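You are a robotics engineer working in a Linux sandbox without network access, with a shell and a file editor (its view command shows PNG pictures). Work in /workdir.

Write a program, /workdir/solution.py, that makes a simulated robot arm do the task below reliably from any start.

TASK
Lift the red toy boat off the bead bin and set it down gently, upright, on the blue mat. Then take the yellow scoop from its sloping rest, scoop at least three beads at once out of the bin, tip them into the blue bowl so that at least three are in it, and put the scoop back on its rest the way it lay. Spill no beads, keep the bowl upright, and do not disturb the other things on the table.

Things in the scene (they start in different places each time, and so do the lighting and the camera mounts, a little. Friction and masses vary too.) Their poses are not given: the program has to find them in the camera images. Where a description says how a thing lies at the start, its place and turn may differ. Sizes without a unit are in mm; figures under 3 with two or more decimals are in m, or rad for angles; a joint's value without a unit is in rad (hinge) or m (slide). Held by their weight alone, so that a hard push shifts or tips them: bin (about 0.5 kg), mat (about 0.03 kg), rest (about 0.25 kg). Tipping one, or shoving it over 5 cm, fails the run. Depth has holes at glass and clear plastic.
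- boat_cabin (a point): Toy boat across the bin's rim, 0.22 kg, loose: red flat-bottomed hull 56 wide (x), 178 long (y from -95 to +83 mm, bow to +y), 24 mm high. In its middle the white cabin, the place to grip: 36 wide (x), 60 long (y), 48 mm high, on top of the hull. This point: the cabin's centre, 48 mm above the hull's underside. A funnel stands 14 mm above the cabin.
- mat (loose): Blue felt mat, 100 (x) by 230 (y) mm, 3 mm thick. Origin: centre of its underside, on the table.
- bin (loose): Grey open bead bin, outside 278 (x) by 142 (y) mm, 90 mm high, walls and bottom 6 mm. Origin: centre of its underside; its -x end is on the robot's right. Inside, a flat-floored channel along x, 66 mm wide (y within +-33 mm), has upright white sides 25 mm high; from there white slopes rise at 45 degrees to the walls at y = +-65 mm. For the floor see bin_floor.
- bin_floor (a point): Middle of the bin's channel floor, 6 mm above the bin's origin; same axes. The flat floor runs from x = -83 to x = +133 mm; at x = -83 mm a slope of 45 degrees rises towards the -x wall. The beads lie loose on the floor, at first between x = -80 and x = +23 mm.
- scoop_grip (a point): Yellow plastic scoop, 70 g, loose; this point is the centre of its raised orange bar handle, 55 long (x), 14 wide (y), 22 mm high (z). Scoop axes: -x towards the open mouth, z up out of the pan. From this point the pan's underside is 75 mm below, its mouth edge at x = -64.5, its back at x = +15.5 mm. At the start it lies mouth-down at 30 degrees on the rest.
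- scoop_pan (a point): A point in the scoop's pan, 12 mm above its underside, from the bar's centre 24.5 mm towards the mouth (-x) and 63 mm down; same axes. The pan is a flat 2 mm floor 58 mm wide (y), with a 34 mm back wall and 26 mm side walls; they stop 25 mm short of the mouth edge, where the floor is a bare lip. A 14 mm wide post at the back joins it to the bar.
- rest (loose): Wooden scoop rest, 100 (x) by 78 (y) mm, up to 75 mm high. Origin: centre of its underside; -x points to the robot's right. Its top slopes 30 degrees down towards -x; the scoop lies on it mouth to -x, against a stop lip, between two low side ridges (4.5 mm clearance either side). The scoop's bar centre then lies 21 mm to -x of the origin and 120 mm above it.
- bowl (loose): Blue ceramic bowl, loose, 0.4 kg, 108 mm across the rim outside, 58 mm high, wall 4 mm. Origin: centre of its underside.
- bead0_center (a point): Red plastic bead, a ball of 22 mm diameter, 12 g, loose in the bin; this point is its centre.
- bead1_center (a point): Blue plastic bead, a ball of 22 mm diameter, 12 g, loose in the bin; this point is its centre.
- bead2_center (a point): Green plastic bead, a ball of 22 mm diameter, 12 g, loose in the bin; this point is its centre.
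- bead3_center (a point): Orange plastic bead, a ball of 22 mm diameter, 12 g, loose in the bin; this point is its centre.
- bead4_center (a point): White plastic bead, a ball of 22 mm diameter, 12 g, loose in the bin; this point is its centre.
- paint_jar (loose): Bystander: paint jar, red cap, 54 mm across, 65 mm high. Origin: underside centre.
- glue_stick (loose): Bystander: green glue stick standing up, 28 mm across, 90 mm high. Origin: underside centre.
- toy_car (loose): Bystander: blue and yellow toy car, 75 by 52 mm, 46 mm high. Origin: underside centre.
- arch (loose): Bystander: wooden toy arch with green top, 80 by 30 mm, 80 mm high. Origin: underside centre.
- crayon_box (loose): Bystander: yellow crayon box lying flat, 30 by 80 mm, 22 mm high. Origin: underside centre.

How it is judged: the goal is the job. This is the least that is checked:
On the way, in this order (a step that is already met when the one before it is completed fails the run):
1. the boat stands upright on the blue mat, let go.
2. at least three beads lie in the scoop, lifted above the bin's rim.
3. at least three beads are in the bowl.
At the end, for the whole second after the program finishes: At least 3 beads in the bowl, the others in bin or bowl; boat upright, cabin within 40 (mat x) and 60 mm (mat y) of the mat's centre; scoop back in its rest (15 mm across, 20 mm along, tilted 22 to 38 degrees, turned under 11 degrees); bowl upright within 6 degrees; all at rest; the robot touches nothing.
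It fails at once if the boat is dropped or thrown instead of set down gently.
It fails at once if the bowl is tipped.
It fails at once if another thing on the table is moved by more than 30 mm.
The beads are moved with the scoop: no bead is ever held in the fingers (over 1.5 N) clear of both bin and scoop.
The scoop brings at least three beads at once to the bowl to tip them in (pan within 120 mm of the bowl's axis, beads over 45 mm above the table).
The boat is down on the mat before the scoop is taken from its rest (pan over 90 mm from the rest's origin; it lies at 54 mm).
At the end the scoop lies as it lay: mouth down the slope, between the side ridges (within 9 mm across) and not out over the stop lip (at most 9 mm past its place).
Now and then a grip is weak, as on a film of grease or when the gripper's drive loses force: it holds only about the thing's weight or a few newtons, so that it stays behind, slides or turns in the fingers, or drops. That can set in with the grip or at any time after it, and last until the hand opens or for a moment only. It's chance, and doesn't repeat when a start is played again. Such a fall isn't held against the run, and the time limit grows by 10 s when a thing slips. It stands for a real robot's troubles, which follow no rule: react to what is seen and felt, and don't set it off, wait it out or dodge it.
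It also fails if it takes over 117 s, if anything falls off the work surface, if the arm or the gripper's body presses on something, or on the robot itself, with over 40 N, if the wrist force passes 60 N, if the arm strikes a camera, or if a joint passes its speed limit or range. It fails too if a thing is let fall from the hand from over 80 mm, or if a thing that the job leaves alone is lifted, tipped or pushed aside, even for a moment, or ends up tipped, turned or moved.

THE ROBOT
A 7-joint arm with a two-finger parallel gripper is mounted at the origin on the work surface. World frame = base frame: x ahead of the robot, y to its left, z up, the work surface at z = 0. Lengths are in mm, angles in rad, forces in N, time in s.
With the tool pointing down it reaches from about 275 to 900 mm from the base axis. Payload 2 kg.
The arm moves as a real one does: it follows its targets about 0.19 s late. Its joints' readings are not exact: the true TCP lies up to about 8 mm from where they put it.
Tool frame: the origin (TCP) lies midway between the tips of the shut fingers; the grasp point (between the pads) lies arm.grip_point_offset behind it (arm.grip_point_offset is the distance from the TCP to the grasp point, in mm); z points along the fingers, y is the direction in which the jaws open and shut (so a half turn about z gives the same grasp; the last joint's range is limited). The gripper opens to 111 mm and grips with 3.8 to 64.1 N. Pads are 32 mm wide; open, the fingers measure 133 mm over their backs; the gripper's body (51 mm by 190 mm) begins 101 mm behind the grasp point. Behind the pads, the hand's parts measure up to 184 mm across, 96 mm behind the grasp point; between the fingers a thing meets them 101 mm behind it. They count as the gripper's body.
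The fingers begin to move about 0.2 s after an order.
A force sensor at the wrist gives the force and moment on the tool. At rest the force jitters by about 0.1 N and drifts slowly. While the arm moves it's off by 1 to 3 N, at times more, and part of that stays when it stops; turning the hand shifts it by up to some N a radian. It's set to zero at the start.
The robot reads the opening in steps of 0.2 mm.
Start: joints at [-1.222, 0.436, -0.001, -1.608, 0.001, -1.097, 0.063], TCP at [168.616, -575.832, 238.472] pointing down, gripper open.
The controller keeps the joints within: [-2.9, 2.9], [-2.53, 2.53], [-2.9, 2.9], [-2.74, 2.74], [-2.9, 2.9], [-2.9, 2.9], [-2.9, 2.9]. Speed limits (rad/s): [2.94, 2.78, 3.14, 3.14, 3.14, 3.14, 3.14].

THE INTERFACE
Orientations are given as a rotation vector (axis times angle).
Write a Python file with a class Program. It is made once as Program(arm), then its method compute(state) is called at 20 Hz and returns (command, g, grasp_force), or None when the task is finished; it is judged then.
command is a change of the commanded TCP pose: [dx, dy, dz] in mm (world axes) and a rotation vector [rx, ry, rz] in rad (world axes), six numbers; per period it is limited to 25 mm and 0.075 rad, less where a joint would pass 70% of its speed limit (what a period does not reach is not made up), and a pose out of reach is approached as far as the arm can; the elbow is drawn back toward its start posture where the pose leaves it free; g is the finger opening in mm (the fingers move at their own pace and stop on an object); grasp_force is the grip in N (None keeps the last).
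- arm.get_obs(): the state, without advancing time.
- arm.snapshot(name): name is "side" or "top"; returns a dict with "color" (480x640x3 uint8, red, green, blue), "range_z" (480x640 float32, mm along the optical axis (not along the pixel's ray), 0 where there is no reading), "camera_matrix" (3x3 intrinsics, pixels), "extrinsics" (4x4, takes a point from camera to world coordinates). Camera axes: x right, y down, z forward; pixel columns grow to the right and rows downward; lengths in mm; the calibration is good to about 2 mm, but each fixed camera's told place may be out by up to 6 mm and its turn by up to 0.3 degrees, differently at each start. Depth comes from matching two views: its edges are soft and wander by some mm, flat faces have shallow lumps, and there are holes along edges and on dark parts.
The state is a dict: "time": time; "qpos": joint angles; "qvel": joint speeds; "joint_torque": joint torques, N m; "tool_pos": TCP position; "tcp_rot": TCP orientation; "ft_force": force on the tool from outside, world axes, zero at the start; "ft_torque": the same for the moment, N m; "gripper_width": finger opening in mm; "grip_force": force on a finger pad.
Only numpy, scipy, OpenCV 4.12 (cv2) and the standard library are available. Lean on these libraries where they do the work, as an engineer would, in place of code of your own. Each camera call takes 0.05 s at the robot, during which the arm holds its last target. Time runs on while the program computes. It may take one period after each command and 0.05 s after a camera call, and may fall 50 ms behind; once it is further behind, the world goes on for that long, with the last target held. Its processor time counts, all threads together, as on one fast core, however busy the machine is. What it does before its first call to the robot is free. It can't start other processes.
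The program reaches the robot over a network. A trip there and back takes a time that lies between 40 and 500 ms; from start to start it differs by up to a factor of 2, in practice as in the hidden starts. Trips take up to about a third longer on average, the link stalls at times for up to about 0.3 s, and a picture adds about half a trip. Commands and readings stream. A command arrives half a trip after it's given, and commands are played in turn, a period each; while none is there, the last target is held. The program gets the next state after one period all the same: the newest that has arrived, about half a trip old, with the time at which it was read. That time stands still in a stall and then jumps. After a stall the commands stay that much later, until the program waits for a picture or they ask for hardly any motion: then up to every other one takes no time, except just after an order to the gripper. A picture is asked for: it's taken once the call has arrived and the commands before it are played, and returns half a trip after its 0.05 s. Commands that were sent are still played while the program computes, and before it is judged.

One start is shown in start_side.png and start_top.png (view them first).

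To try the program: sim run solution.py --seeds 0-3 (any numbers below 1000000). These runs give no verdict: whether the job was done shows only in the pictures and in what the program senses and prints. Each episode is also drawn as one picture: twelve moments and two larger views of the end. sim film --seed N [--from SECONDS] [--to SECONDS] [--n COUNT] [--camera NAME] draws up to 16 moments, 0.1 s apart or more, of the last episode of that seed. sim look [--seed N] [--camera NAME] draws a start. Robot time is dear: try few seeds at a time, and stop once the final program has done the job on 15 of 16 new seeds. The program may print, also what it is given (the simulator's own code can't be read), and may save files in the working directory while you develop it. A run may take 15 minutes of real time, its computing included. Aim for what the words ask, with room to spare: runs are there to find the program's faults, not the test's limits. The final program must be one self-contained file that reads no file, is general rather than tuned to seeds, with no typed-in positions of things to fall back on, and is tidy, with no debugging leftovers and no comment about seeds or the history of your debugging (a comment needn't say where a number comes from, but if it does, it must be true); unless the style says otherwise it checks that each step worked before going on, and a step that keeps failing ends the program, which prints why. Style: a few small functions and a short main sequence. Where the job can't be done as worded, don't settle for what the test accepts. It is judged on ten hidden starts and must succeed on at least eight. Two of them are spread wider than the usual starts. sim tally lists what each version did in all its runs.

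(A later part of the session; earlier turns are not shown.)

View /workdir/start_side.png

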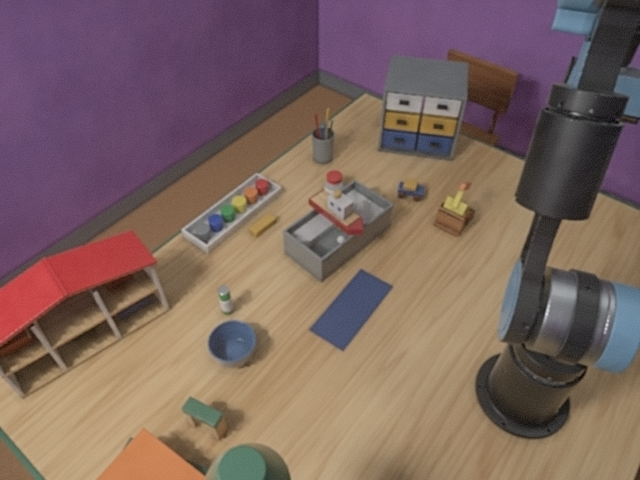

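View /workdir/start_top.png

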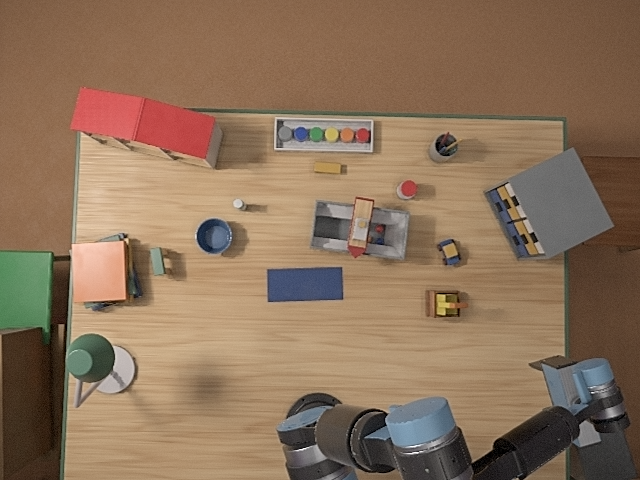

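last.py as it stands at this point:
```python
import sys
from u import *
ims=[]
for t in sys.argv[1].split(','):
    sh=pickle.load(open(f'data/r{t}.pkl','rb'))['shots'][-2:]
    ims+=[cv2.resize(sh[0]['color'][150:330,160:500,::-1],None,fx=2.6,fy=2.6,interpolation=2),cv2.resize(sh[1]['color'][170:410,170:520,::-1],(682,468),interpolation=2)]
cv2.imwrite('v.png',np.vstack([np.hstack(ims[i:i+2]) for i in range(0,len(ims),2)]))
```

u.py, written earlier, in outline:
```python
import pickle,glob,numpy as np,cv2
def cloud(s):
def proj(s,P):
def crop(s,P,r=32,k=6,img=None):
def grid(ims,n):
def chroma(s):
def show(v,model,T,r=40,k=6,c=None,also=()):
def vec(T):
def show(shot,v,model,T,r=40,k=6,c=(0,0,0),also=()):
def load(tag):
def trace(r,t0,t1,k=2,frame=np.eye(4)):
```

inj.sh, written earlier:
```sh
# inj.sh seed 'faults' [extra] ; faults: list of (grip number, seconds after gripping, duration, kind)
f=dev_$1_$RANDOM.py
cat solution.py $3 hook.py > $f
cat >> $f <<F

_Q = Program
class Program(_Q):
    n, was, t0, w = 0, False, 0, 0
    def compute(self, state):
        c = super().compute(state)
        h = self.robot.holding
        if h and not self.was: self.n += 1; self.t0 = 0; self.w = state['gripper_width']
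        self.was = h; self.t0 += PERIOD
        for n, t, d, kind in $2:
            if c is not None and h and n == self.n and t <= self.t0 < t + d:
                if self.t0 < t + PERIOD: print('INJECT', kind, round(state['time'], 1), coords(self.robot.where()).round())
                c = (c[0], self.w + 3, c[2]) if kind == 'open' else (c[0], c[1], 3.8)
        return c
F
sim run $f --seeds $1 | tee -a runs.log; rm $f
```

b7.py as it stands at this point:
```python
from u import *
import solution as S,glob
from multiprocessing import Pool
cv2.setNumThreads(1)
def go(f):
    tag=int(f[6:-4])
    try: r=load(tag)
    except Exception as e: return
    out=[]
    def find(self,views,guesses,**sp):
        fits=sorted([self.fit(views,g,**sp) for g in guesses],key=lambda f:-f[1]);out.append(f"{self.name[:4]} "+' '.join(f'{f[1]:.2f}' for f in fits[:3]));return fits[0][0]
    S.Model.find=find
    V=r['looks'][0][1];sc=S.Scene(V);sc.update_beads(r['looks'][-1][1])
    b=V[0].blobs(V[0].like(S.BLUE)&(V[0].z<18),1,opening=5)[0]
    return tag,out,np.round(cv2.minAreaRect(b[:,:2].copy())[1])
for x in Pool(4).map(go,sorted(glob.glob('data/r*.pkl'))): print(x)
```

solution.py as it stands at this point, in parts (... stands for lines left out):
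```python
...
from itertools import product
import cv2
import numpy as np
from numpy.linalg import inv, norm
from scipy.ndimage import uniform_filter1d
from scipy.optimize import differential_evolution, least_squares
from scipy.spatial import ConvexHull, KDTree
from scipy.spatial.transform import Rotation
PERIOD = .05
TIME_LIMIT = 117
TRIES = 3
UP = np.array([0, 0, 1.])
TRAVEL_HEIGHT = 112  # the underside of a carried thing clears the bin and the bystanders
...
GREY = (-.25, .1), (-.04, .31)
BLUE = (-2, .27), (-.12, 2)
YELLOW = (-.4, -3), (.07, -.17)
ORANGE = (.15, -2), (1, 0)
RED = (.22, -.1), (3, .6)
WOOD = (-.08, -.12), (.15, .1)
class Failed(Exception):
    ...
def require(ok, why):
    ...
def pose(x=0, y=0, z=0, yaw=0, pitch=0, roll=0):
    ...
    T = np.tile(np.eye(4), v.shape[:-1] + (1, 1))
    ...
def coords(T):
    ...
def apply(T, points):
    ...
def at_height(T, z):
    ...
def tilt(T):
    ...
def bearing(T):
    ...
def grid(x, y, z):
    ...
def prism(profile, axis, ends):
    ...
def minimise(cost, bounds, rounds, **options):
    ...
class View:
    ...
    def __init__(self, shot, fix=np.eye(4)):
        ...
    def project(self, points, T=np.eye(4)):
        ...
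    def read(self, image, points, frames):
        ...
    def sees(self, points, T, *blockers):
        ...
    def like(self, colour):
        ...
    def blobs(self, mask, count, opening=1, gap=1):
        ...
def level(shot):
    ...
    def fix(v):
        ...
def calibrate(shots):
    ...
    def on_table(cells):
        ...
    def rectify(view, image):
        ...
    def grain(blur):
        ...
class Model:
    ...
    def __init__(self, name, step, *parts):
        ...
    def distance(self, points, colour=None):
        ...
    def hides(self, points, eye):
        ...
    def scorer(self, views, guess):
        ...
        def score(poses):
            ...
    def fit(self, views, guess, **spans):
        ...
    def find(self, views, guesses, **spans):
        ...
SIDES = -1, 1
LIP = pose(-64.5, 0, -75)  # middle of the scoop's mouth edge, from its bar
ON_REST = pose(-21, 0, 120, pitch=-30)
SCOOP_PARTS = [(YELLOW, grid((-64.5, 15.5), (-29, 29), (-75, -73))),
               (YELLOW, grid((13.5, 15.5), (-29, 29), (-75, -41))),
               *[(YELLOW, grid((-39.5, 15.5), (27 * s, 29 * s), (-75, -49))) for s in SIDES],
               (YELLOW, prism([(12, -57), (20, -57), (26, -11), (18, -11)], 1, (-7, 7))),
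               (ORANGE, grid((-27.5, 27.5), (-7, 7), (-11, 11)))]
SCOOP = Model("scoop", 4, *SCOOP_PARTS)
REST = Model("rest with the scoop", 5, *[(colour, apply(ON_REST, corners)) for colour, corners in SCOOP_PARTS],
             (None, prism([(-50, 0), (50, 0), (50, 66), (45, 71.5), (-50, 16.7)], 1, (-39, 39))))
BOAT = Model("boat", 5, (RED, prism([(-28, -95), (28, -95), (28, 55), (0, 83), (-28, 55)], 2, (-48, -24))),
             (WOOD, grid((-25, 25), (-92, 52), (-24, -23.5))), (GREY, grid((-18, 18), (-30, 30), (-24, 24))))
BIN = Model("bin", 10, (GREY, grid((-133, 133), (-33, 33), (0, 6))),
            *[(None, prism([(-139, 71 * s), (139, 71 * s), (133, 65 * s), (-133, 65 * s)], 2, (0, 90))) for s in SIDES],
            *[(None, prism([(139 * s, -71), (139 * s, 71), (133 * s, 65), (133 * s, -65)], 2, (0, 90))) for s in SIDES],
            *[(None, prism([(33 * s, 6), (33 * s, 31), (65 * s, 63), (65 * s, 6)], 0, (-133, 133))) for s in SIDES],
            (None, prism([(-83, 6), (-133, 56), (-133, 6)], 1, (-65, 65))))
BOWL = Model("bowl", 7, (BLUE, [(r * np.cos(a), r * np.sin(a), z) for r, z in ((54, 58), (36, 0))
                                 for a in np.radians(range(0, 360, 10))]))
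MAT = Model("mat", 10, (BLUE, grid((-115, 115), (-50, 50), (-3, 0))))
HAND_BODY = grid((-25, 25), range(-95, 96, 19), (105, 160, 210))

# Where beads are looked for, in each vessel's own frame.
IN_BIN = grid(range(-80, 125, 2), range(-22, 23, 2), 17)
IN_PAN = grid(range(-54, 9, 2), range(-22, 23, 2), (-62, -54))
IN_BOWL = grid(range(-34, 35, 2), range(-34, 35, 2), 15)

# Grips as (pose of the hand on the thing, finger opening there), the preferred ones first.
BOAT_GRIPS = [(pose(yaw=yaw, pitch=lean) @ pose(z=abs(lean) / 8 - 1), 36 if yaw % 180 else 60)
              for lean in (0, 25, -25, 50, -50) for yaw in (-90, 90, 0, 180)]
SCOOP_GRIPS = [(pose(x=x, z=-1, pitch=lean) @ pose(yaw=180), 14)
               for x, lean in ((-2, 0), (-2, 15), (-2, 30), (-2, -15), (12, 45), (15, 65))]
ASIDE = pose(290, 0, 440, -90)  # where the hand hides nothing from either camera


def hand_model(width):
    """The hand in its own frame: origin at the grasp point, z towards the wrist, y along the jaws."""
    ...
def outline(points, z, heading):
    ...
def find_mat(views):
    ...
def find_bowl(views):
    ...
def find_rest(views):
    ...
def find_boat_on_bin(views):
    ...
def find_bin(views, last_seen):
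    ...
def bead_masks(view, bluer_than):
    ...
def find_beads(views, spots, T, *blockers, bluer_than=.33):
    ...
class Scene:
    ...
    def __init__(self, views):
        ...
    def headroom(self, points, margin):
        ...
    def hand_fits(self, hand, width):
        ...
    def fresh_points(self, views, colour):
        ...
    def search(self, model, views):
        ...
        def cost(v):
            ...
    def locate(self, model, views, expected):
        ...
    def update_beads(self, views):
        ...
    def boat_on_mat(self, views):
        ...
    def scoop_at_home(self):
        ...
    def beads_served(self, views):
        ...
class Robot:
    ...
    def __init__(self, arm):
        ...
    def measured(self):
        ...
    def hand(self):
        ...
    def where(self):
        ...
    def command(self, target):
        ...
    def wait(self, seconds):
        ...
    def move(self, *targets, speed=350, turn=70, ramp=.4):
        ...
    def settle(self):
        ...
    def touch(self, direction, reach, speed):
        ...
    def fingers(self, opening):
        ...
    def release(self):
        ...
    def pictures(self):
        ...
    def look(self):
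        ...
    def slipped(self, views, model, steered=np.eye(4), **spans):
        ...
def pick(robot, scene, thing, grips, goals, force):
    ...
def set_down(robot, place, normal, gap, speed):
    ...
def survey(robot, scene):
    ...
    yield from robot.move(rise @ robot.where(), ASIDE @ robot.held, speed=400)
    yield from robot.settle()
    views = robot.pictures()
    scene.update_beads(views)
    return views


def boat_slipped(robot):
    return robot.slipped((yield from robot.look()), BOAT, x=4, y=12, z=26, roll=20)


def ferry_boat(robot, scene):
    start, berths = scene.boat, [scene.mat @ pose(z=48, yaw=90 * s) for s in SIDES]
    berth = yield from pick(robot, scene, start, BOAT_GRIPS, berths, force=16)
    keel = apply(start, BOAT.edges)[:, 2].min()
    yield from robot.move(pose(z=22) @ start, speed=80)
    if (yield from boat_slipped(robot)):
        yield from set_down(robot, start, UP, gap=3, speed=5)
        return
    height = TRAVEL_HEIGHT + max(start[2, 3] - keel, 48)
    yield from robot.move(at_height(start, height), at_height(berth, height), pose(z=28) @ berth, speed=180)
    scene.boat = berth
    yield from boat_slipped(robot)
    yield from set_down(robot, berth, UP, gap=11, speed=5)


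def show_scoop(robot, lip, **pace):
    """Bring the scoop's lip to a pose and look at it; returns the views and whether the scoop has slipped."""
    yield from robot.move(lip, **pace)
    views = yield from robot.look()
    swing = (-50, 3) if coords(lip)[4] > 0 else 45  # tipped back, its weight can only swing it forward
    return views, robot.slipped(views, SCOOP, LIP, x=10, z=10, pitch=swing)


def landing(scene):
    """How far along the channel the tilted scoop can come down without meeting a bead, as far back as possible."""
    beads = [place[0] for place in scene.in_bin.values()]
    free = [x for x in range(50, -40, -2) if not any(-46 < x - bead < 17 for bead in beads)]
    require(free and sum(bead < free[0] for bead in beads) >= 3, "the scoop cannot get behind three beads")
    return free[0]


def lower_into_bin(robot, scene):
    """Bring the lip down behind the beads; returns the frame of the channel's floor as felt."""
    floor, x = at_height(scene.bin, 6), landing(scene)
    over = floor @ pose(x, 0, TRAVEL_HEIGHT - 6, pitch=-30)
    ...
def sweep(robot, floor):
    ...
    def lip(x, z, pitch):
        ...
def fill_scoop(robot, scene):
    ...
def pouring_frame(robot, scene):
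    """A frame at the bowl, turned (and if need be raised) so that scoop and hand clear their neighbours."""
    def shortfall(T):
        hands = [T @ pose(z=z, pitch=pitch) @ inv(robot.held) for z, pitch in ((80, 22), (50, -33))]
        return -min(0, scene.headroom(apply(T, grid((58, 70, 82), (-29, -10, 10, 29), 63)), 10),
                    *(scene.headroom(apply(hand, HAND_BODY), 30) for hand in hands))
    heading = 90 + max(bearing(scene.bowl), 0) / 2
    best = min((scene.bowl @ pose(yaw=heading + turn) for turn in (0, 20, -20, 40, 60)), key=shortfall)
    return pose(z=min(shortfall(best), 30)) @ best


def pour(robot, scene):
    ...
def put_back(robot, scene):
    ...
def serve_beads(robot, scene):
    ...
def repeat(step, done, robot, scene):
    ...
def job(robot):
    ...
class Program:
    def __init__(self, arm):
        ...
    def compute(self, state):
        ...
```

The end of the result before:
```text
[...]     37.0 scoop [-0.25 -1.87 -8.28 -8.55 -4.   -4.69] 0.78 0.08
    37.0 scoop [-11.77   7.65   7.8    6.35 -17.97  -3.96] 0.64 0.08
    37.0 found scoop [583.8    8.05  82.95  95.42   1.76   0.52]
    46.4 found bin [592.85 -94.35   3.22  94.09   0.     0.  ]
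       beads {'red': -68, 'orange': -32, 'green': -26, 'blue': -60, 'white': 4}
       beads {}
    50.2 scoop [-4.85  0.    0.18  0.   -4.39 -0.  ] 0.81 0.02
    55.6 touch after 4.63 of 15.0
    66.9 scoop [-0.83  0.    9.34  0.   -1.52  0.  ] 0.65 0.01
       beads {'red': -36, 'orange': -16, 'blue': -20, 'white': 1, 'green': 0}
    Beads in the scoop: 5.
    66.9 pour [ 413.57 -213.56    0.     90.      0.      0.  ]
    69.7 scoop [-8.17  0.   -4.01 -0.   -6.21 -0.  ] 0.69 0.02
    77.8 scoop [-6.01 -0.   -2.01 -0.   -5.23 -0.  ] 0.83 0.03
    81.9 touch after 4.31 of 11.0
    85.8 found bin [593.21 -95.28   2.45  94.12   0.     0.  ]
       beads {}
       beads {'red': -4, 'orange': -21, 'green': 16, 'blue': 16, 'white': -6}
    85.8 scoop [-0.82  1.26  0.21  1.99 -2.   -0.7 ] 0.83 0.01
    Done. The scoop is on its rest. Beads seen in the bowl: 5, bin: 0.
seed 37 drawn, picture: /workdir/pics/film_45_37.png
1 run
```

```bash
cd /workdir && python last.py 19723,19715,19716,19720; python -c "
from u import *
for t in (19723,19715,19716,19720): events(t,5.5)"
```

View /workdir/v.png

```text
  19723 4.2-4.5 [2.9 5.  2.6] [636.  27. 204.   2.   0.   0.]
  19723 16.8-17.5 [-1.1  2.8 13.7] [433. -33.  54. -95.   0.   0.]
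  19723 36.5-37.5 [-0.9 -2.6 17.3] [631.  56.   5.  92. -30.   0.]
  19723 51.4-51.9 [-0.2  0.4  6.4] [634. -36.  40.  92.   1.   2.]
  19723 62.3-63.3 [-1.  -1.8 12.8] [631.  56.  10.  92. -30.   0.]
  19723 89.6-90.1 [-0.6 -0.8  6.7] [ 438. -412.  122.  -88.   30.   -0.]
  19715 3.1-3.6 [ 4.4 -3.1 -1.1] [ 434. -233.  232.  -41.    0.    0.]
  19715 18.6-19.5 [-2.5  2.6 20.9] [441.  23.  55. -88.   0.   0.]
  19715 47.4-47.9 [ 0.5 -3.6  7. ] [ 548. -225.  119.  -88.   30.    0.]
  19715 67.0-68.0 [-2.5 -1.2 15.7] [692. 142.   7.  87. -30.   0.]
  19715 94.7-95.1 [ 0.4 -3.5  6. ] [ 548. -226.  121.  -88.   30.    0.]
  19716 17.3-18.0 [-1.4  4.8 17.4] [429.  -5.  52. -91.   0.   0.]
  19716 23.0-23.4 [-0.8 -2.4 -5.2] [474. 203. 262. -94.  24.  -0.]
  19716 27.1-28.0 [-1.4 -1.6  9. ] [524. 270.  25.  85. -30.   0.]
  19716 36.6-37.8 [-2.  -1.5 15.6] [606. -50.   8.  88. -30.   0.]
  19716 80.8-81.6 [-1.8 -2.6  5.6] [526. 291. 119. -95.  30.   0.]
  19720 16.3-16.9 [-1.2  4.6 14.2] [430.   8.  50. -88.   0.   0.]
  19720 55.6-56.5 [-1.3 -1.3 14.5] [589. -44.   9.  94. -30.  -0.]
```

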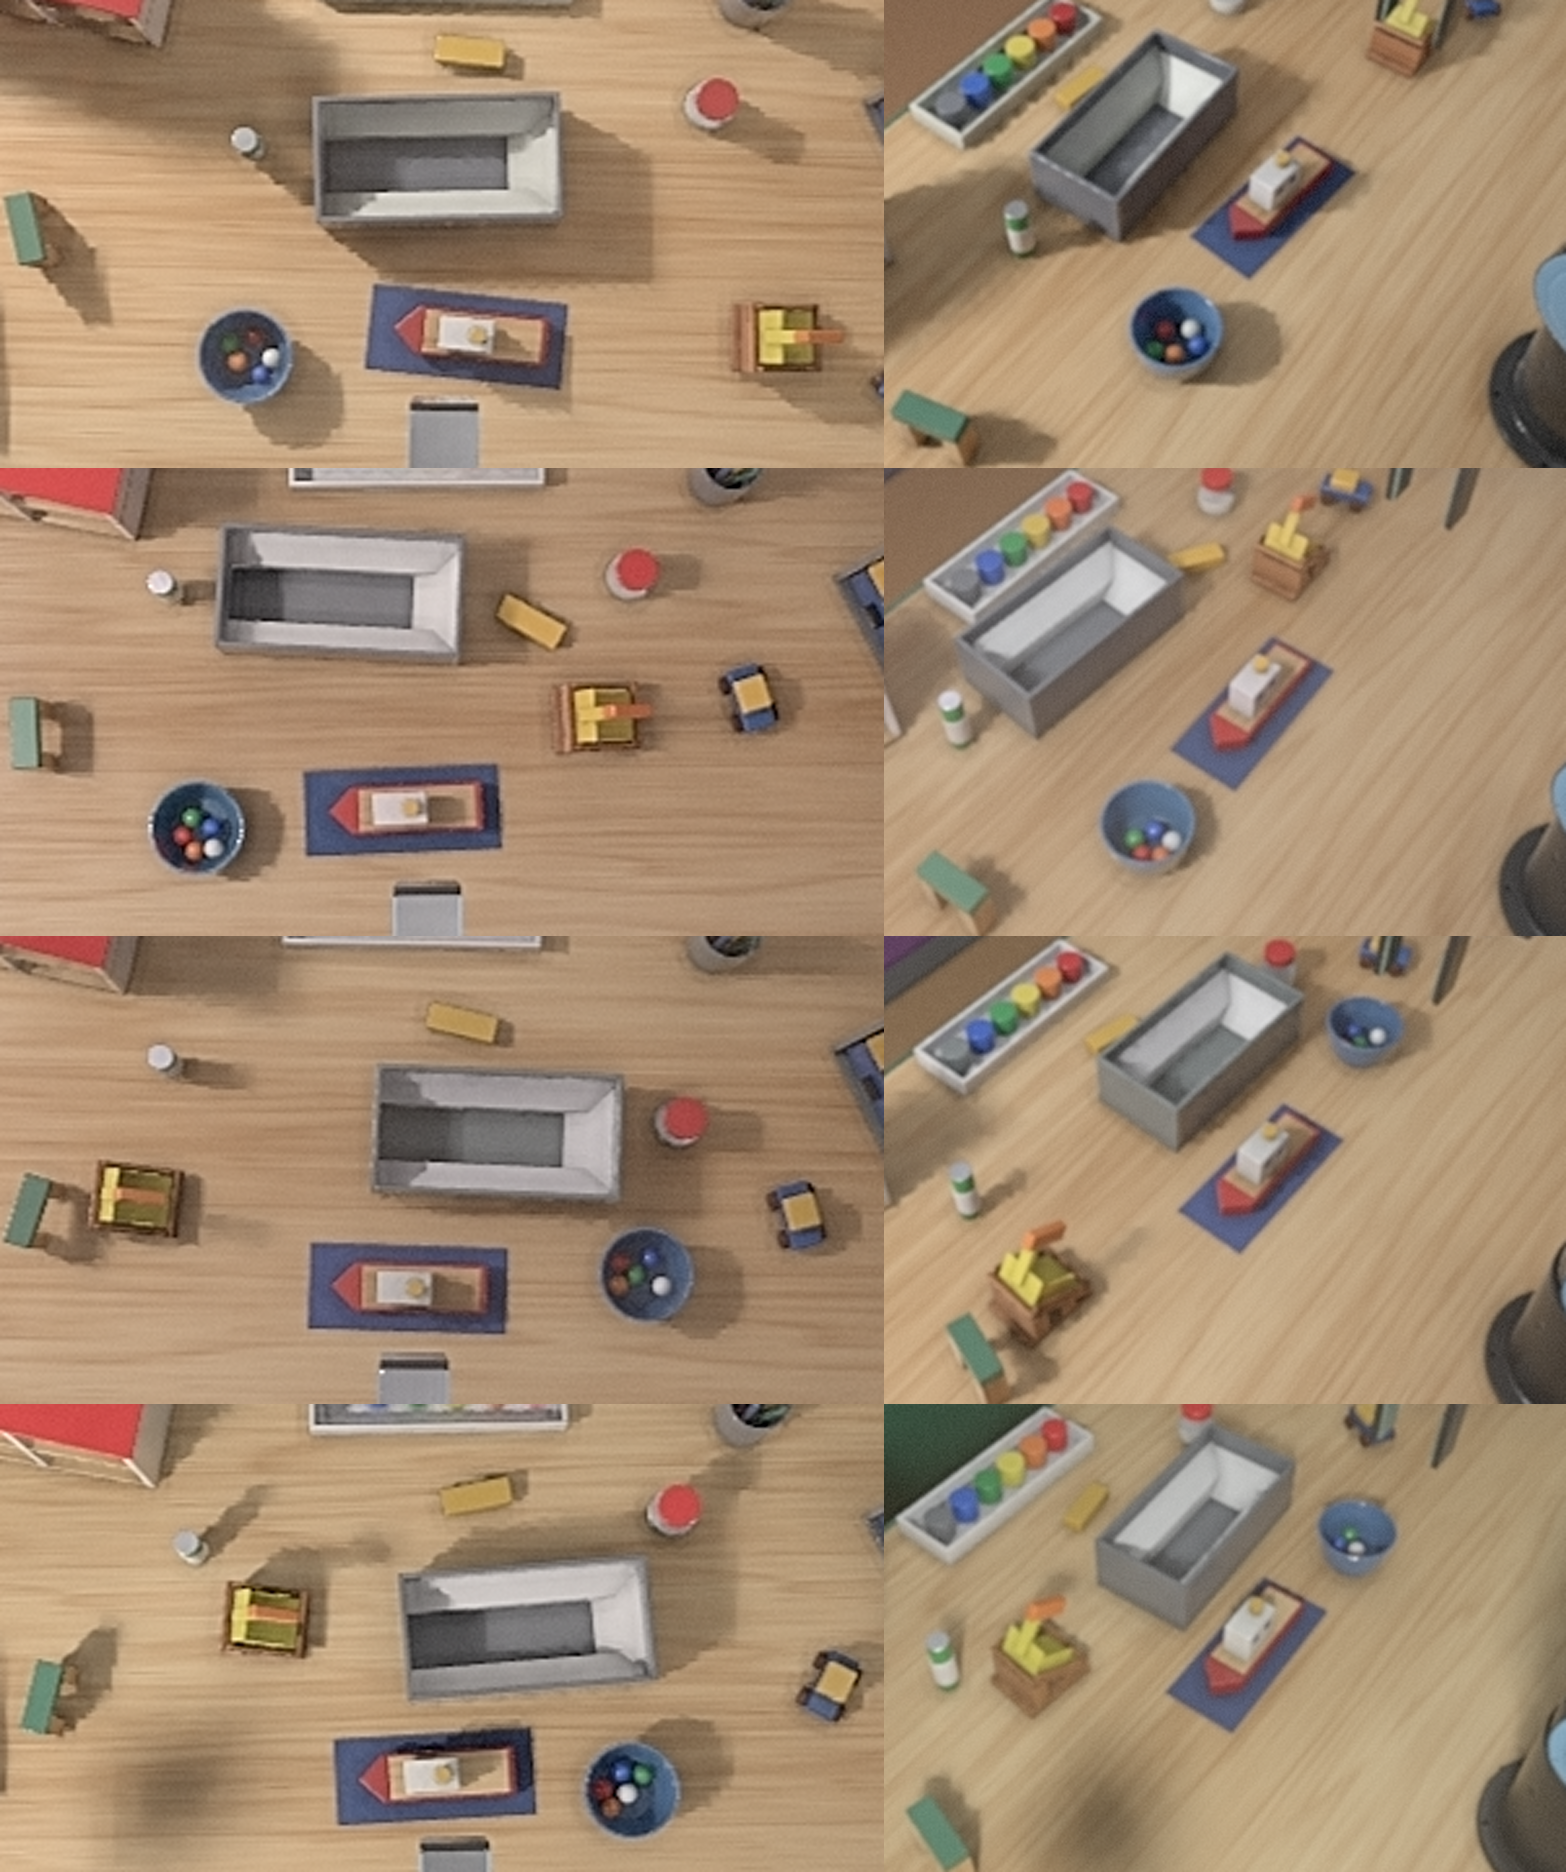

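```bash
cd /workdir && grep -B8 -A3 "INJECT" runs.log | grep "INJECT\|^seed" | head -8; (bash inj.sh 22 "[(1,2.2,0.8,'open')]" > o1 2>&1 &
bash inj.sh 41 "[(1,2.5,0.8,'open')]" > o2 2>&1 &
bash inj.sh 42 "[(1,3.0,0.8,'open')]" > o3 2>&1 &
bash inj.sh 43 "[(1,0.1,99,'weak')]" > o4 2>&1 & wait); cat o1 o2 o3 o4 | grep -v " hand \|^    0.0"
```

```text
    INJECT open 11.3 [619.  76. 162.  92.   0.   0.]
    INJECT open 21.5 [547. 266.  31.  98. -30.  -0.]
seed 20 drawn, picture: /workdir/pics/film_27_20.png
    INJECT open 12.0 [528.  22. 160.  55.   0.   0.]
    INJECT open 24.2 [508. 256.  95.  96. -30.  -0.]
seed 21 drawn, picture: /workdir/pics/film_30_21.png
    INJECT open 11.7 [465. -77. 159.  10.   0.   0.]
    INJECT open 26.7 [623.  -9. 112.  90. -30.   0.]
seed 22: ran (56.72 s, 2.91 s of it while the program computed)
  peaks (forces smoothed over 0.04 s; joint_speed as a share of its limit): {'wrist_N': 3.54, 'joint_speed': 0.7}
  printed:
    rec 27708
    8.9 boat [-1.84 -1.2  -0.07  0.    0.   -1.05] 0.82 0.02
    INJECT open 10.7 [533.  25. 160.  56.   0.   0.]
    ferry_boat: it slipped out of the fingers.
    15.2 found bin [629.59 -40.06   1.75  92.16   0.     0.  ]
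       beads {'red': -66, 'orange': -26, 'green': -28, 'blue': -62, 'white': 0}
       beads {}
    15.2 boat [-14.08  -8.14   2.83   4.94  -6.22  -9.34] 0.39 0.06
    15.2 boat [ -4.32  11.71  -2.46   8.13  11.02 -14.59] 0.41 0.01
    15.2 boat [ 2.5   2.31  2.35 -3.49  2.12  1.58] 0.83 0.03
    15.2 boat [ 3.2   4.44  2.71 -2.04  6.01  0.61] 0.83 0.05
    15.2 boat [ 3.28  5.15  3.26 -1.37  6.63  0.4 ] 0.84 0.06
    15.2 found boat [ 391.68  -20.01   25.11 -170.33  -85.96  154.02]
    ferry_boat: the arm cannot reach the pose.
    35.0 found bin [629.61 -40.27   2.02  92.2    0.     0.  ]
       beads {'red': -64, 'orange': -25, 'green': -28, 'blue': -62, 'white': 2}
       beads {}
    35.0 boat [ 0.03  0.08 -0.11 -0.79 -0.57  0.21] 0.83 -0.01
    ferry_boat: the arm cannot reach the pose.
    54.0 found bin [629.55 -40.19   2.21  92.17   0.     0.  ]
       beads {'red': -64, 'orange': -25, 'green': -29, 'blue': -62, 'white': 2}
       beads {}
    54.0 boat [ 0.03 -0.05 -0.15  0.5  -0.33 -0.03] 0.83 0.0
    Stopped: ferry_boat did not work in 3 tries.
seed 22 drawn, picture: /workdir/pics/film_50_22.png
1 run
seed 41: ran (45.83 s, 2.66 s of it while the program computed)
  peaks (forces smoothed over 0.04 s; joint_speed as a share of its limit): {'wrist_N': 50.79, 'joint_speed': 0.69}
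  printed:
    rec 27696
    10.4 boat [ 0.31 -1.01  4.01  0.    0.    3.12] 0.77 0.02
    INJECT open 12.8 [452.  40. 160.  28.   0.   0.]
    ferry_boat: it slipped out of the fingers.
    18.0 found bin [548.54 138.11  -2.2   95.54   0.     0.  ]
       beads {'orange': -30, 'green': -30, 'blue': -64, 'white': 8}
       beads {}
    18.0 boat [-16.1  -16.2   -8.57  -0.78  13.11   5.34] 0.51 0.14
    18.0 boat [-18.61 -10.62 -10.76  11.83 -17.79  -1.83] 0.58 0.06
    18.0 boat [ 6.29  2.74 -2.55 -8.3  10.67 -4.18] 0.8 0.05
    18.0 boat [ 5.99  2.72 -2.09 -7.8   7.87 -4.27] 0.8 0.02
    18.0 boat [ -5.35  -1.84  -0.16 -14.67 -10.37   4.89] 0.72 0.03
    18.0 found boat [ 373.79   -8.77   32.37 -110.18  -82.19  127.61]
    32.0 boat [-4.39  3.2  -2.52 -0.    0.   -0.46] 0.78 0.05
    Stopped: the arm cannot reach the pose.
seed 41 drawn, picture: /workdir/pics/film_47_41.png
1 run
seed 42: stopped at 12.46 s: the force at the wrist passed 60 N (12.46 s, 1.1 s of it while the program computed)
  peaks (forces smoothed over 0.04 s; joint_speed as a share of its limit): {'wrist_N': 61.99, 'joint_speed': 0.34}
  printed:
    rec 27702
    9.0 boat [-1.89 -1.98 -1.04 -0.    0.    3.57] 0.78 0.02
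    INJECT open 11.6 [432.  62. 145.   7.   0.   0.]
seed 42 drawn, picture: /workdir/pics/film_49_42.png
1 run
seed 43: ran (69.83 s, 2.39 s of it while the program computed)
  peaks (forces smoothed over 0.04 s; joint_speed as a share of its limit): {'wrist_N': 17.93, 'joint_speed': 0.41}
  printed:
    rec 27699
    INJECT weak 7.3 [550. -37. 139.  90.   0.   0.]
    8.4 boat [ 2.45 -2.79 -2.45  0.    0.    0.5 ] 0.83 0.07
    12.0 boat [ 1.24  4.5  -2.11  0.    0.    3.13] 0.86 0.04
    15.1 touch after 3.4 of 18.0
    18.9 found bin [546.04 -39.02   1.44  96.47   0.     0.  ]
       beads {'red': -68, 'orange': -28, 'green': -30, 'blue': -68, 'white': -2}
       beads {}
    18.9 boat [ 1.53  1.3   2.33 -0.05 -1.99 -1.33] 0.85 0.03
    The boat is on the mat.
    28.6 scoop [ 1.66  0.    1.45 -0.   -1.39 -0.  ] 0.82 0.01
    34.3 touch after 7.05 of 15.0
    45.6 scoop [-3.59  0.    4.64  0.   -4.21 -0.  ] 0.62 0.01
       beads {'red': -28, 'orange': -12, 'green': 0, 'blue': -26, 'white': 4}
    Beads in the scoop: 5.
    45.6 pour [385.04 415.63  30.   133.59   0.     0.  ]
    50.1 scoop [-3.96 -0.    9.78  0.   -4.38  0.  ] 0.78 0.05
    58.9 scoop [ 0.84  0.    1.59 -0.   -2.06 -0.  ] 0.81 0.01
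    63.4 touch after 5.01 of 11.0
    67.4 found bin [546.48 -40.11   0.92  96.59   0.     0.  ]
       beads {}
       beads {'red': 20, 'orange': 7, 'green': 24, 'blue': -20, 'white': -14}
    67.4 scoop [-0.58 -1.27 -0.53 -0.09 -1.54 -0.24] 0.84 0.02
    Done. The scoop is on its rest. Beads seen in the bowl: 5, bin: 0.
seed 43 drawn, picture: /workdir/pics/film_48_43.png
1 run
```

```bash
cd /workdir && python - <<'E'
from u import *
import solution as S
from solution import *
events(27699,4.5)
r=load(27699);sc=Scene(r['looks'][0][1]);held=inv(SCOOP_GRIPS[0][0])@LIP
for h in range(40,180,15):
    T=sc.bowl@pose(yaw=h);hands=[T @ pose(z=z, pitch=pitch) @ inv(held) for z, pitch in ((80, 22), (50, -33))]
    print(h,sc.headroom(apply(T, grid((58, 70, 82), (-29, -10, 10, 29), 63)), 10),[sc.headroom(apply(hand, HAND_BODY), 30) for hand in hands])
sh=r['looks'][0][0];k=[s for s,V in r['looks']][8]
cv2.imwrite('v.png',np.vstack([np.hstack([s['color'][...,::-1] for s in x]) for x in (sh,k)]))
E
```

View /workdir/v.png

```text
  27699 15.0-15.7 [-0.9  3.  20.4] [415. -67.  58. -85.   0.   0.]
  27699 34.2-35.2 [ 0.2 -2.  18.2] [540.  11.   7.  96. -30.   0.]
  27699 63.3-63.9 [-2.2 -2.8  9.6] [ 404. -332.  119. -100.   30.    0.]
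40 18.1651611328125 [np.float64(110.30758402012515), np.float64(192.28195738935693)]
55 17.7630615234375 [np.float64(110.30758402012515), np.float64(209.94335249948327)]
70 17.346069335937493 [np.float64(112.17525980137512), np.float64(201.00766539716938)]
85 16.577514648437493 [np.float64(-159.59219625331238), np.float64(192.11484313154438)]
100 17.3460693359375 [np.float64(-193.91189840174985), np.float64(191.27182555341943)]
115 17.1864013671875 [np.float64(-192.72244527674985), np.float64(164.68688277292077)]
130 21.429931640625 [np.float64(-188.42911031581235), np.float64(137.2554681315444)]
145 25.9246826171875 [np.float64(-189.28128316737485), np.float64(134.4394280924819)]
160 30.614257812499993 [np.float64(-192.74258687831238), np.float64(138.09543395185688)]
175 34.897460937500014 [np.float64(-192.7224452767498), np.float64(177.840551139357)]
```

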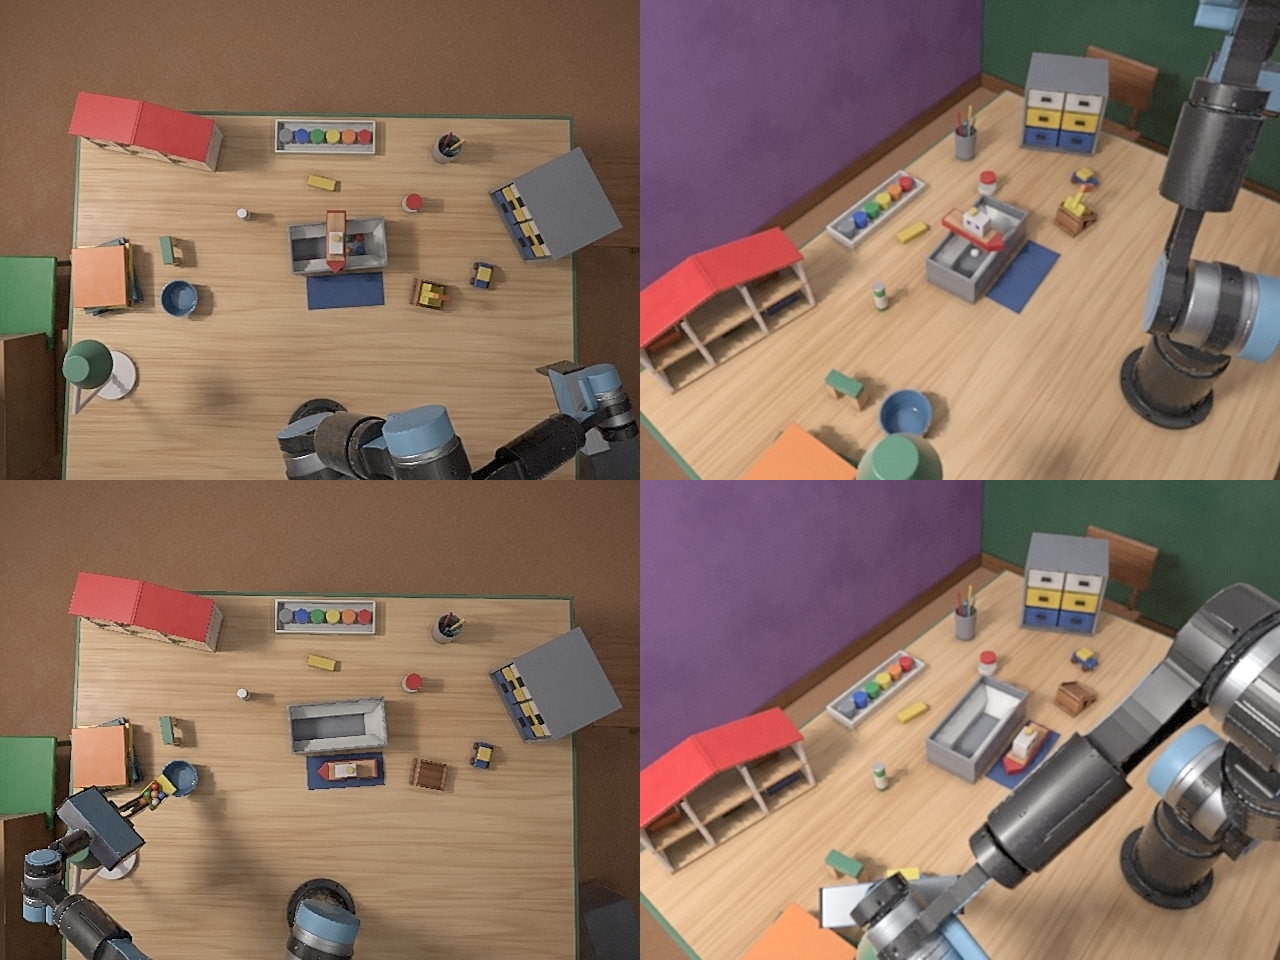

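```bash
cd /workdir && python - <<'E'
s=open('solution.py').read()
def rep(a,b):
    global s
    assert s.count(a)==1,a
    s=s.replace(a,b)
rep('HAND_BODY = grid((-25, 25), range(-95, 96, 19), (105, 160, 210))','''HAND_BODY = np.vstack([grid((-25, 25), range(-95, 96, 19), (105, 160, 210)),
                       grid(range(-70, 71, 35), range(-70, 71, 35), (270, 340))])  # with the wrist''')
rep('turned (and if need be raised) so that','turned so that')
rep('''    best = min((scene.bowl @ pose(yaw=heading + turn) for turn in (0, 20, -20, 40, 60)), key=shortfall)
    return pose(z=min(shortfall(best), 30)) @ best
''','''    return min((scene.bowl @ pose(yaw=heading + turn) for turn in (0, 20, -20, 40, 60, 80, 100, 120)), key=shortfall)
''')
rep('''BOAT_GRIPS = [(pose(yaw=yaw, pitch=lean) @ pose(z=abs(lean) / 8 - 1), 36 if yaw % 180 else 60)
              for lean in (0, 25, -25, 50, -50) for yaw in (-90, 90, 0, 180)]
''','''BOAT_GRIPS = [(pose(yaw=yaw, pitch=lean) @ pose(z=abs(lean) / 8 - 1), 36)
              for lean in (0, 25, -25, 50, -50) for yaw in (-90, 90)]
BOAT_END_GRIPS = [(pose(z=4, yaw=yaw), 60) for yaw in (0, 180)]
''')
a=s.index('def boat_slipped');b=s.index('def show_scoop')
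s=s[:a]+'''def boat_slipped(robot):
    return robot.slipped((yield from robot.look()), BOAT, x=4, y=12, z=(-34, 12), roll=20)


def right_boat(robot, scene, berths):
    """Lift a boat that lies on its side by the cabin's ends, so lightly that it swings upright in the fingers."""
    heel = np.degrees(np.arctan2(scene.boat[2, 0], scene.boat[2, 2]))
    upright = scene.boat @ pose(z=4, pitch=heel) @ pose(z=-4)
    berth = yield from pick(robot, scene, upright, BOAT_END_GRIPS, berths, force=4.5)
    yield from robot.move(pose(z=50) @ upright, speed=30)
    yield from robot.wait(1)
    robot.force = 16
    return berth


def ferry_boat(robot, scene):
    start, berths = scene.boat, [scene.mat @ pose(z=48, yaw=90 * s) for s in SIDES]
    if abs(start[2, 0]) > .6:
        berth = yield from right_boat(robot, scene, berths)
    else:
        berth = yield from pick(robot, scene, start, BOAT_GRIPS, berths, force=16)
        yield from robot.move(pose(z=22) @ start, speed=80)
        if (yield from boat_slipped(robot)):
            yield from set_down(robot, start, UP, gap=3, speed=5)
            return
    lifted = robot.where()
    height = TRAVEL_HEIGHT + lifted[2, 3] - apply(lifted, BOAT.edges)[:, 2].min()
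    yield from robot.move(at_height(lifted, height), at_height(berth, height), pose(z=58) @ berth, speed=180)
    scene.boat = berth
    yield from boat_slipped(robot)
    yield from set_down(robot, berth, UP, gap=11, speed=5)


'''+s[b:]
open('solution.py','w').write(s)
E
cat > t6.py <<'E'
from u import *
import solution as S,glob
from solution import *
from multiprocessing import Pool
cv2.setNumThreads(1)
def go(a):
    try:
        if isinstance(a,int): d=D[a];shots=[d['top0'],d['side0']]
        else:
            shots=pickle.load(open(a,'rb'))['shots'][:2]
            for s in shots: s['range_z']=np.float32(s['range_z'])
    except Exception: return ''
    V=list(map(S.View,shots,S.calibrate(shots)));sc=S.Scene(V)
    class R: held=inv(SCOOP_GRIPS[0][0])@LIP
    P=pouring_frame(R,sc);hands=[P @ pose(z=z, pitch=pitch) @ inv(R.held) for z, pitch in ((80, 22), (50, -33))]
    return f"{a} {[int(sc.hand_fits(sc.home@g,w)) for g,w in SCOOP_GRIPS]} {[int(sc.hand_fits(sc.boat@g,w)) for g,w in BOAT_GRIPS[:2]]} {[int(sc.hand_fits(sc.mat@pose(z=48,yaw=90*s)@BOAT_GRIPS[0][0],36)) for s in SIDES]} pour {coords(P)[[0,1,3]].round()} b {bearing(sc.bowl):.0f} room {min(sc.headroom(apply(h,HAND_BODY),30) for h in hands):.0f} rest {coords(sc.home)[[0,1,3]].round()} mat {coords(sc.mat)[[0,1,3]].round()} boat {coords(sc.boat)[[0,1,3]].round()}"
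print('\n'.join(Pool(4).map(go,list(range(16))+sorted(glob.glob('data/r*.pkl'),key=__import__('os').path.getmtime)[-16:])))
E
OMP_NUM_THREADS=1 python t6.py
```

```text
0 [1, 1, 1, 1, 1, 1] [1, 0] [1, 1] pour [ 450. -292.   90.] b -33 room 140 rest [584. 369.  84.] mat [443. 121.  84.] boat [632.   1.  86.]
1 [1, 1, 1, 1, 1, 1] [1, 0] [1, 1] pour [455. 366.  89.] b 39 room 139 rest [ 460. -278.   91.] mat [435. -35.  90.] boat [616.  50.  95.]
2 [1, 1, 1, 1, 1, 1] [1, 0] [1, 1] pour [ 605. -223.   90.] b -20 room 140 rest [491. 322.  94.] mat [467.  18.  86.] boat [624.  16.  72.]
3 [1, 1, 1, 1, 1, 1] [1, 0] [1, 1] pour [467. 367. 109.] b 38 room 166 rest [ 391. -348.  101.] mat [463. -24.  90.] boat [ 658. -158.   84.]
4 [1, 1, 1, 1, 1, 1] [1, 0] [1, 1] pour [581. 196.  99.] b 19 room 162 rest [ 459. -263.   89.] mat [455.  52.  89.] boat [649. -99.  75.]
5 [1, 1, 1, 1, 1, 1] [1, 0] [1, 1] pour [ 476. -391.   90.] b -39 room 94 rest [536. 372.  99.] mat [431. 160.  87.] boat [618.  51.  76.]
6 [1, 1, 1, 1, 1, 1] [1, 0] [1, 1] pour [ 549. -267.   90.] b -26 room 176 rest [480. 211.  98.] mat [420. -29.  94.] boat [640. 107.  84.]
7 [1, 1, 1, 1, 1, 1] [1, 0] [1, 1] pour [539. 410. 109.] b 37 room 113 rest [ 570. -273.   93.] mat [406. 102.  88.] boat [559.  63.  92.]
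8 [1, 1, 1, 1, 1, 1] [1, 0] [1, 1] pour [401. 208. 104.] b 27 room 159 rest [ 514. -318.   90.] mat [424. -87.  87.] boat [577. 155.  92.]
9 [1, 1, 1, 1, 1, 1] [1, 1] [1, 1] pour [ 469. -311.   90.] b -34 room 148 rest [432. 300.  97.] mat [ 443. -119.   85.] boat [ 616. -110.  105.]
10 [1, 1, 1, 1, 1, 1] [1, 0] [1, 1] pour [401. 252. 106.] b 32 room 7 rest [ 525. -307.  101.] mat [429. -43.  88.] boat [615. -26.  92.]
11 [1, 1, 1, 0, 1, 1] [1, 0] [1, 1] pour [474. 340. 108.] b 36 room 148 rest [ 595. -394.  100.] mat [443.  94.  90.] boat [632.  71.  73.]
12 [1, 1, 1, 1, 1, 1] [1, 0] [1, 1] pour [ 455. -373.   90.] b -39 room 107 rest [552. 354.  90.] mat [494. -63.  90.] boat [692. 122.  76.]
13 [1, 1, 1, 1, 1, 1] [1, 0] [1, 1] pour [ 517. -362.   90.] b -35 room 100 rest [602. 211.  90.] mat [398. 170.  94.] boat [647. -69.  74.]
14 [1, 1, 1, 1, 1, 1] [1, 0] [1, 1] pour [476. 270. 105.] b 30 room 140 rest [ 417. -356.   91.] mat [ 414. -102.   85.] boat [629.  19. 103.]
15 [1, 1, 1, 1, 1, 1] [1, 0] [1, 1] pour [443. 306.  87.] b 35 room 130 rest [ 460. -334.  101.] mat [419. -10.  94.] boat [691. -75.  78.]
data/r31203.pkl [1, 1, 1, 1, 1, 1] [1, 0] [1, 1] pour [ 450. -292.   90.] b -33 room 140 rest [584. 369.  84.] mat [443. 121.  84.] boat [632.   1.  86.]
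data/r2138.pkl [1, 1, 1, 1, 1, 1] [1, 0] [1, 1] pour [579. 310. 104.] b 28 room 129 rest [ 486. -368.   84.] mat [421. -89.  95.] boat [590.  23.  81.]
data/r2133.pkl [1, 1, 1, 1, 1, 1] [1, 0] [1, 1] pour [425. 300.  88.] b 35 room 127 rest [ 497. -381.   97.] mat [433. -56.  85.] boat [665.  59.  86.]
data/r2143.pkl [1, 1, 1, 1, 1, 1] [1, 0] [1, 1] pour [447. 197. 102.] b 24 room 190 rest [ 493. -346.   92.] mat [426. -65.  90.] boat [595. -26.  91.]

data/r11715.pkl [1, 1, 1, 1, 1, 1] [1, 0] [1, 1] pour [560. 376. 107.] b 34 room 149 rest [ 639. -293.  104.] mat [404. 147.  92.] boat [618. 137. 102.]
data/r11710.pkl [1, 1, 1, 1, 1, 1] [1, 0] [1, 1] pour [ 450. -275.   90.] b -31 room 146 rest [526. 288.  85.] mat [430.  -4.  89.] boat [608. -90.  97.]
data/r11718.pkl [1, 1, 1, 1, 1, 1] [1, 0] [1, 1] pour [407. 218. 104.] b 28 room 190 rest [ 442. -365.   81.] mat [456.  -2.  86.] boat [635. -78. 108.]
data/r11711.pkl [1, 1, 1, 1, 1, 1] [1, 0] [1, 1] pour [ 414. -213.   90.] b -27 room 147 rest [609. 180.  85.] mat [430.   9.  92.] boat [ 596. -108.   84.]
data/r19720.pkl [1, 1, 1, 1, 1, 1] [1, 0] [1, 1] pour [ 414. -213.   90.] b -27 room 147 rest [609. 180.  85.] mat [430.   9.  92.] boat [ 596. -108.   84.]
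data/r19716.pkl [1, 1, 1, 1, 1, 1] [1, 0] [1, 1] pour [ 450. -275.   90.] b -31 room 146 rest [526. 288.  85.] mat [430.  -4.  89.] boat [608. -90.  97.]
data/r19715.pkl [1, 1, 1, 1, 1, 1] [1, 0] [1, 1] pour [422. 254. 106.] b 31 room 64 rest [ 548. -228.   91.] mat [441.  23.  92.] boat [688.  95.  80.]
data/r19723.pkl [1, 1, 1, 1, 1, 1] [1, 0] [1, 1] pour [405. 218. 104.] b 28 room 193 rest [ 438. -413.   91.] mat [433. -32.  85.] boat [640.  32.  93.]
data/r27696.pkl [1, 1, 1, 1, 1, 1] [1, 0] [1, 1] pour [ 472. -310.   90.] b -33 room 178 rest [458. 342. 103.] mat [418.  -2.  94.] boat [550. 160.  98.]
data/r27708.pkl [1, 1, 1, 1, 1, 1] [1, 0] [1, 1] pour [616. 223. 100.] b 20 room 184 rest [ 613. -361.   98.] mat [405. 122.  84.] boat [627. -45. 100.]
data/r27699.pkl [1, 1, 1, 1, 1, 1] [1, 0] [1, 1] pour [ 385.  415. -166.] b 47 room 176 rest [ 403. -335.   80.] mat [414. -68.  94.] boat [550. -37.  90.]
```

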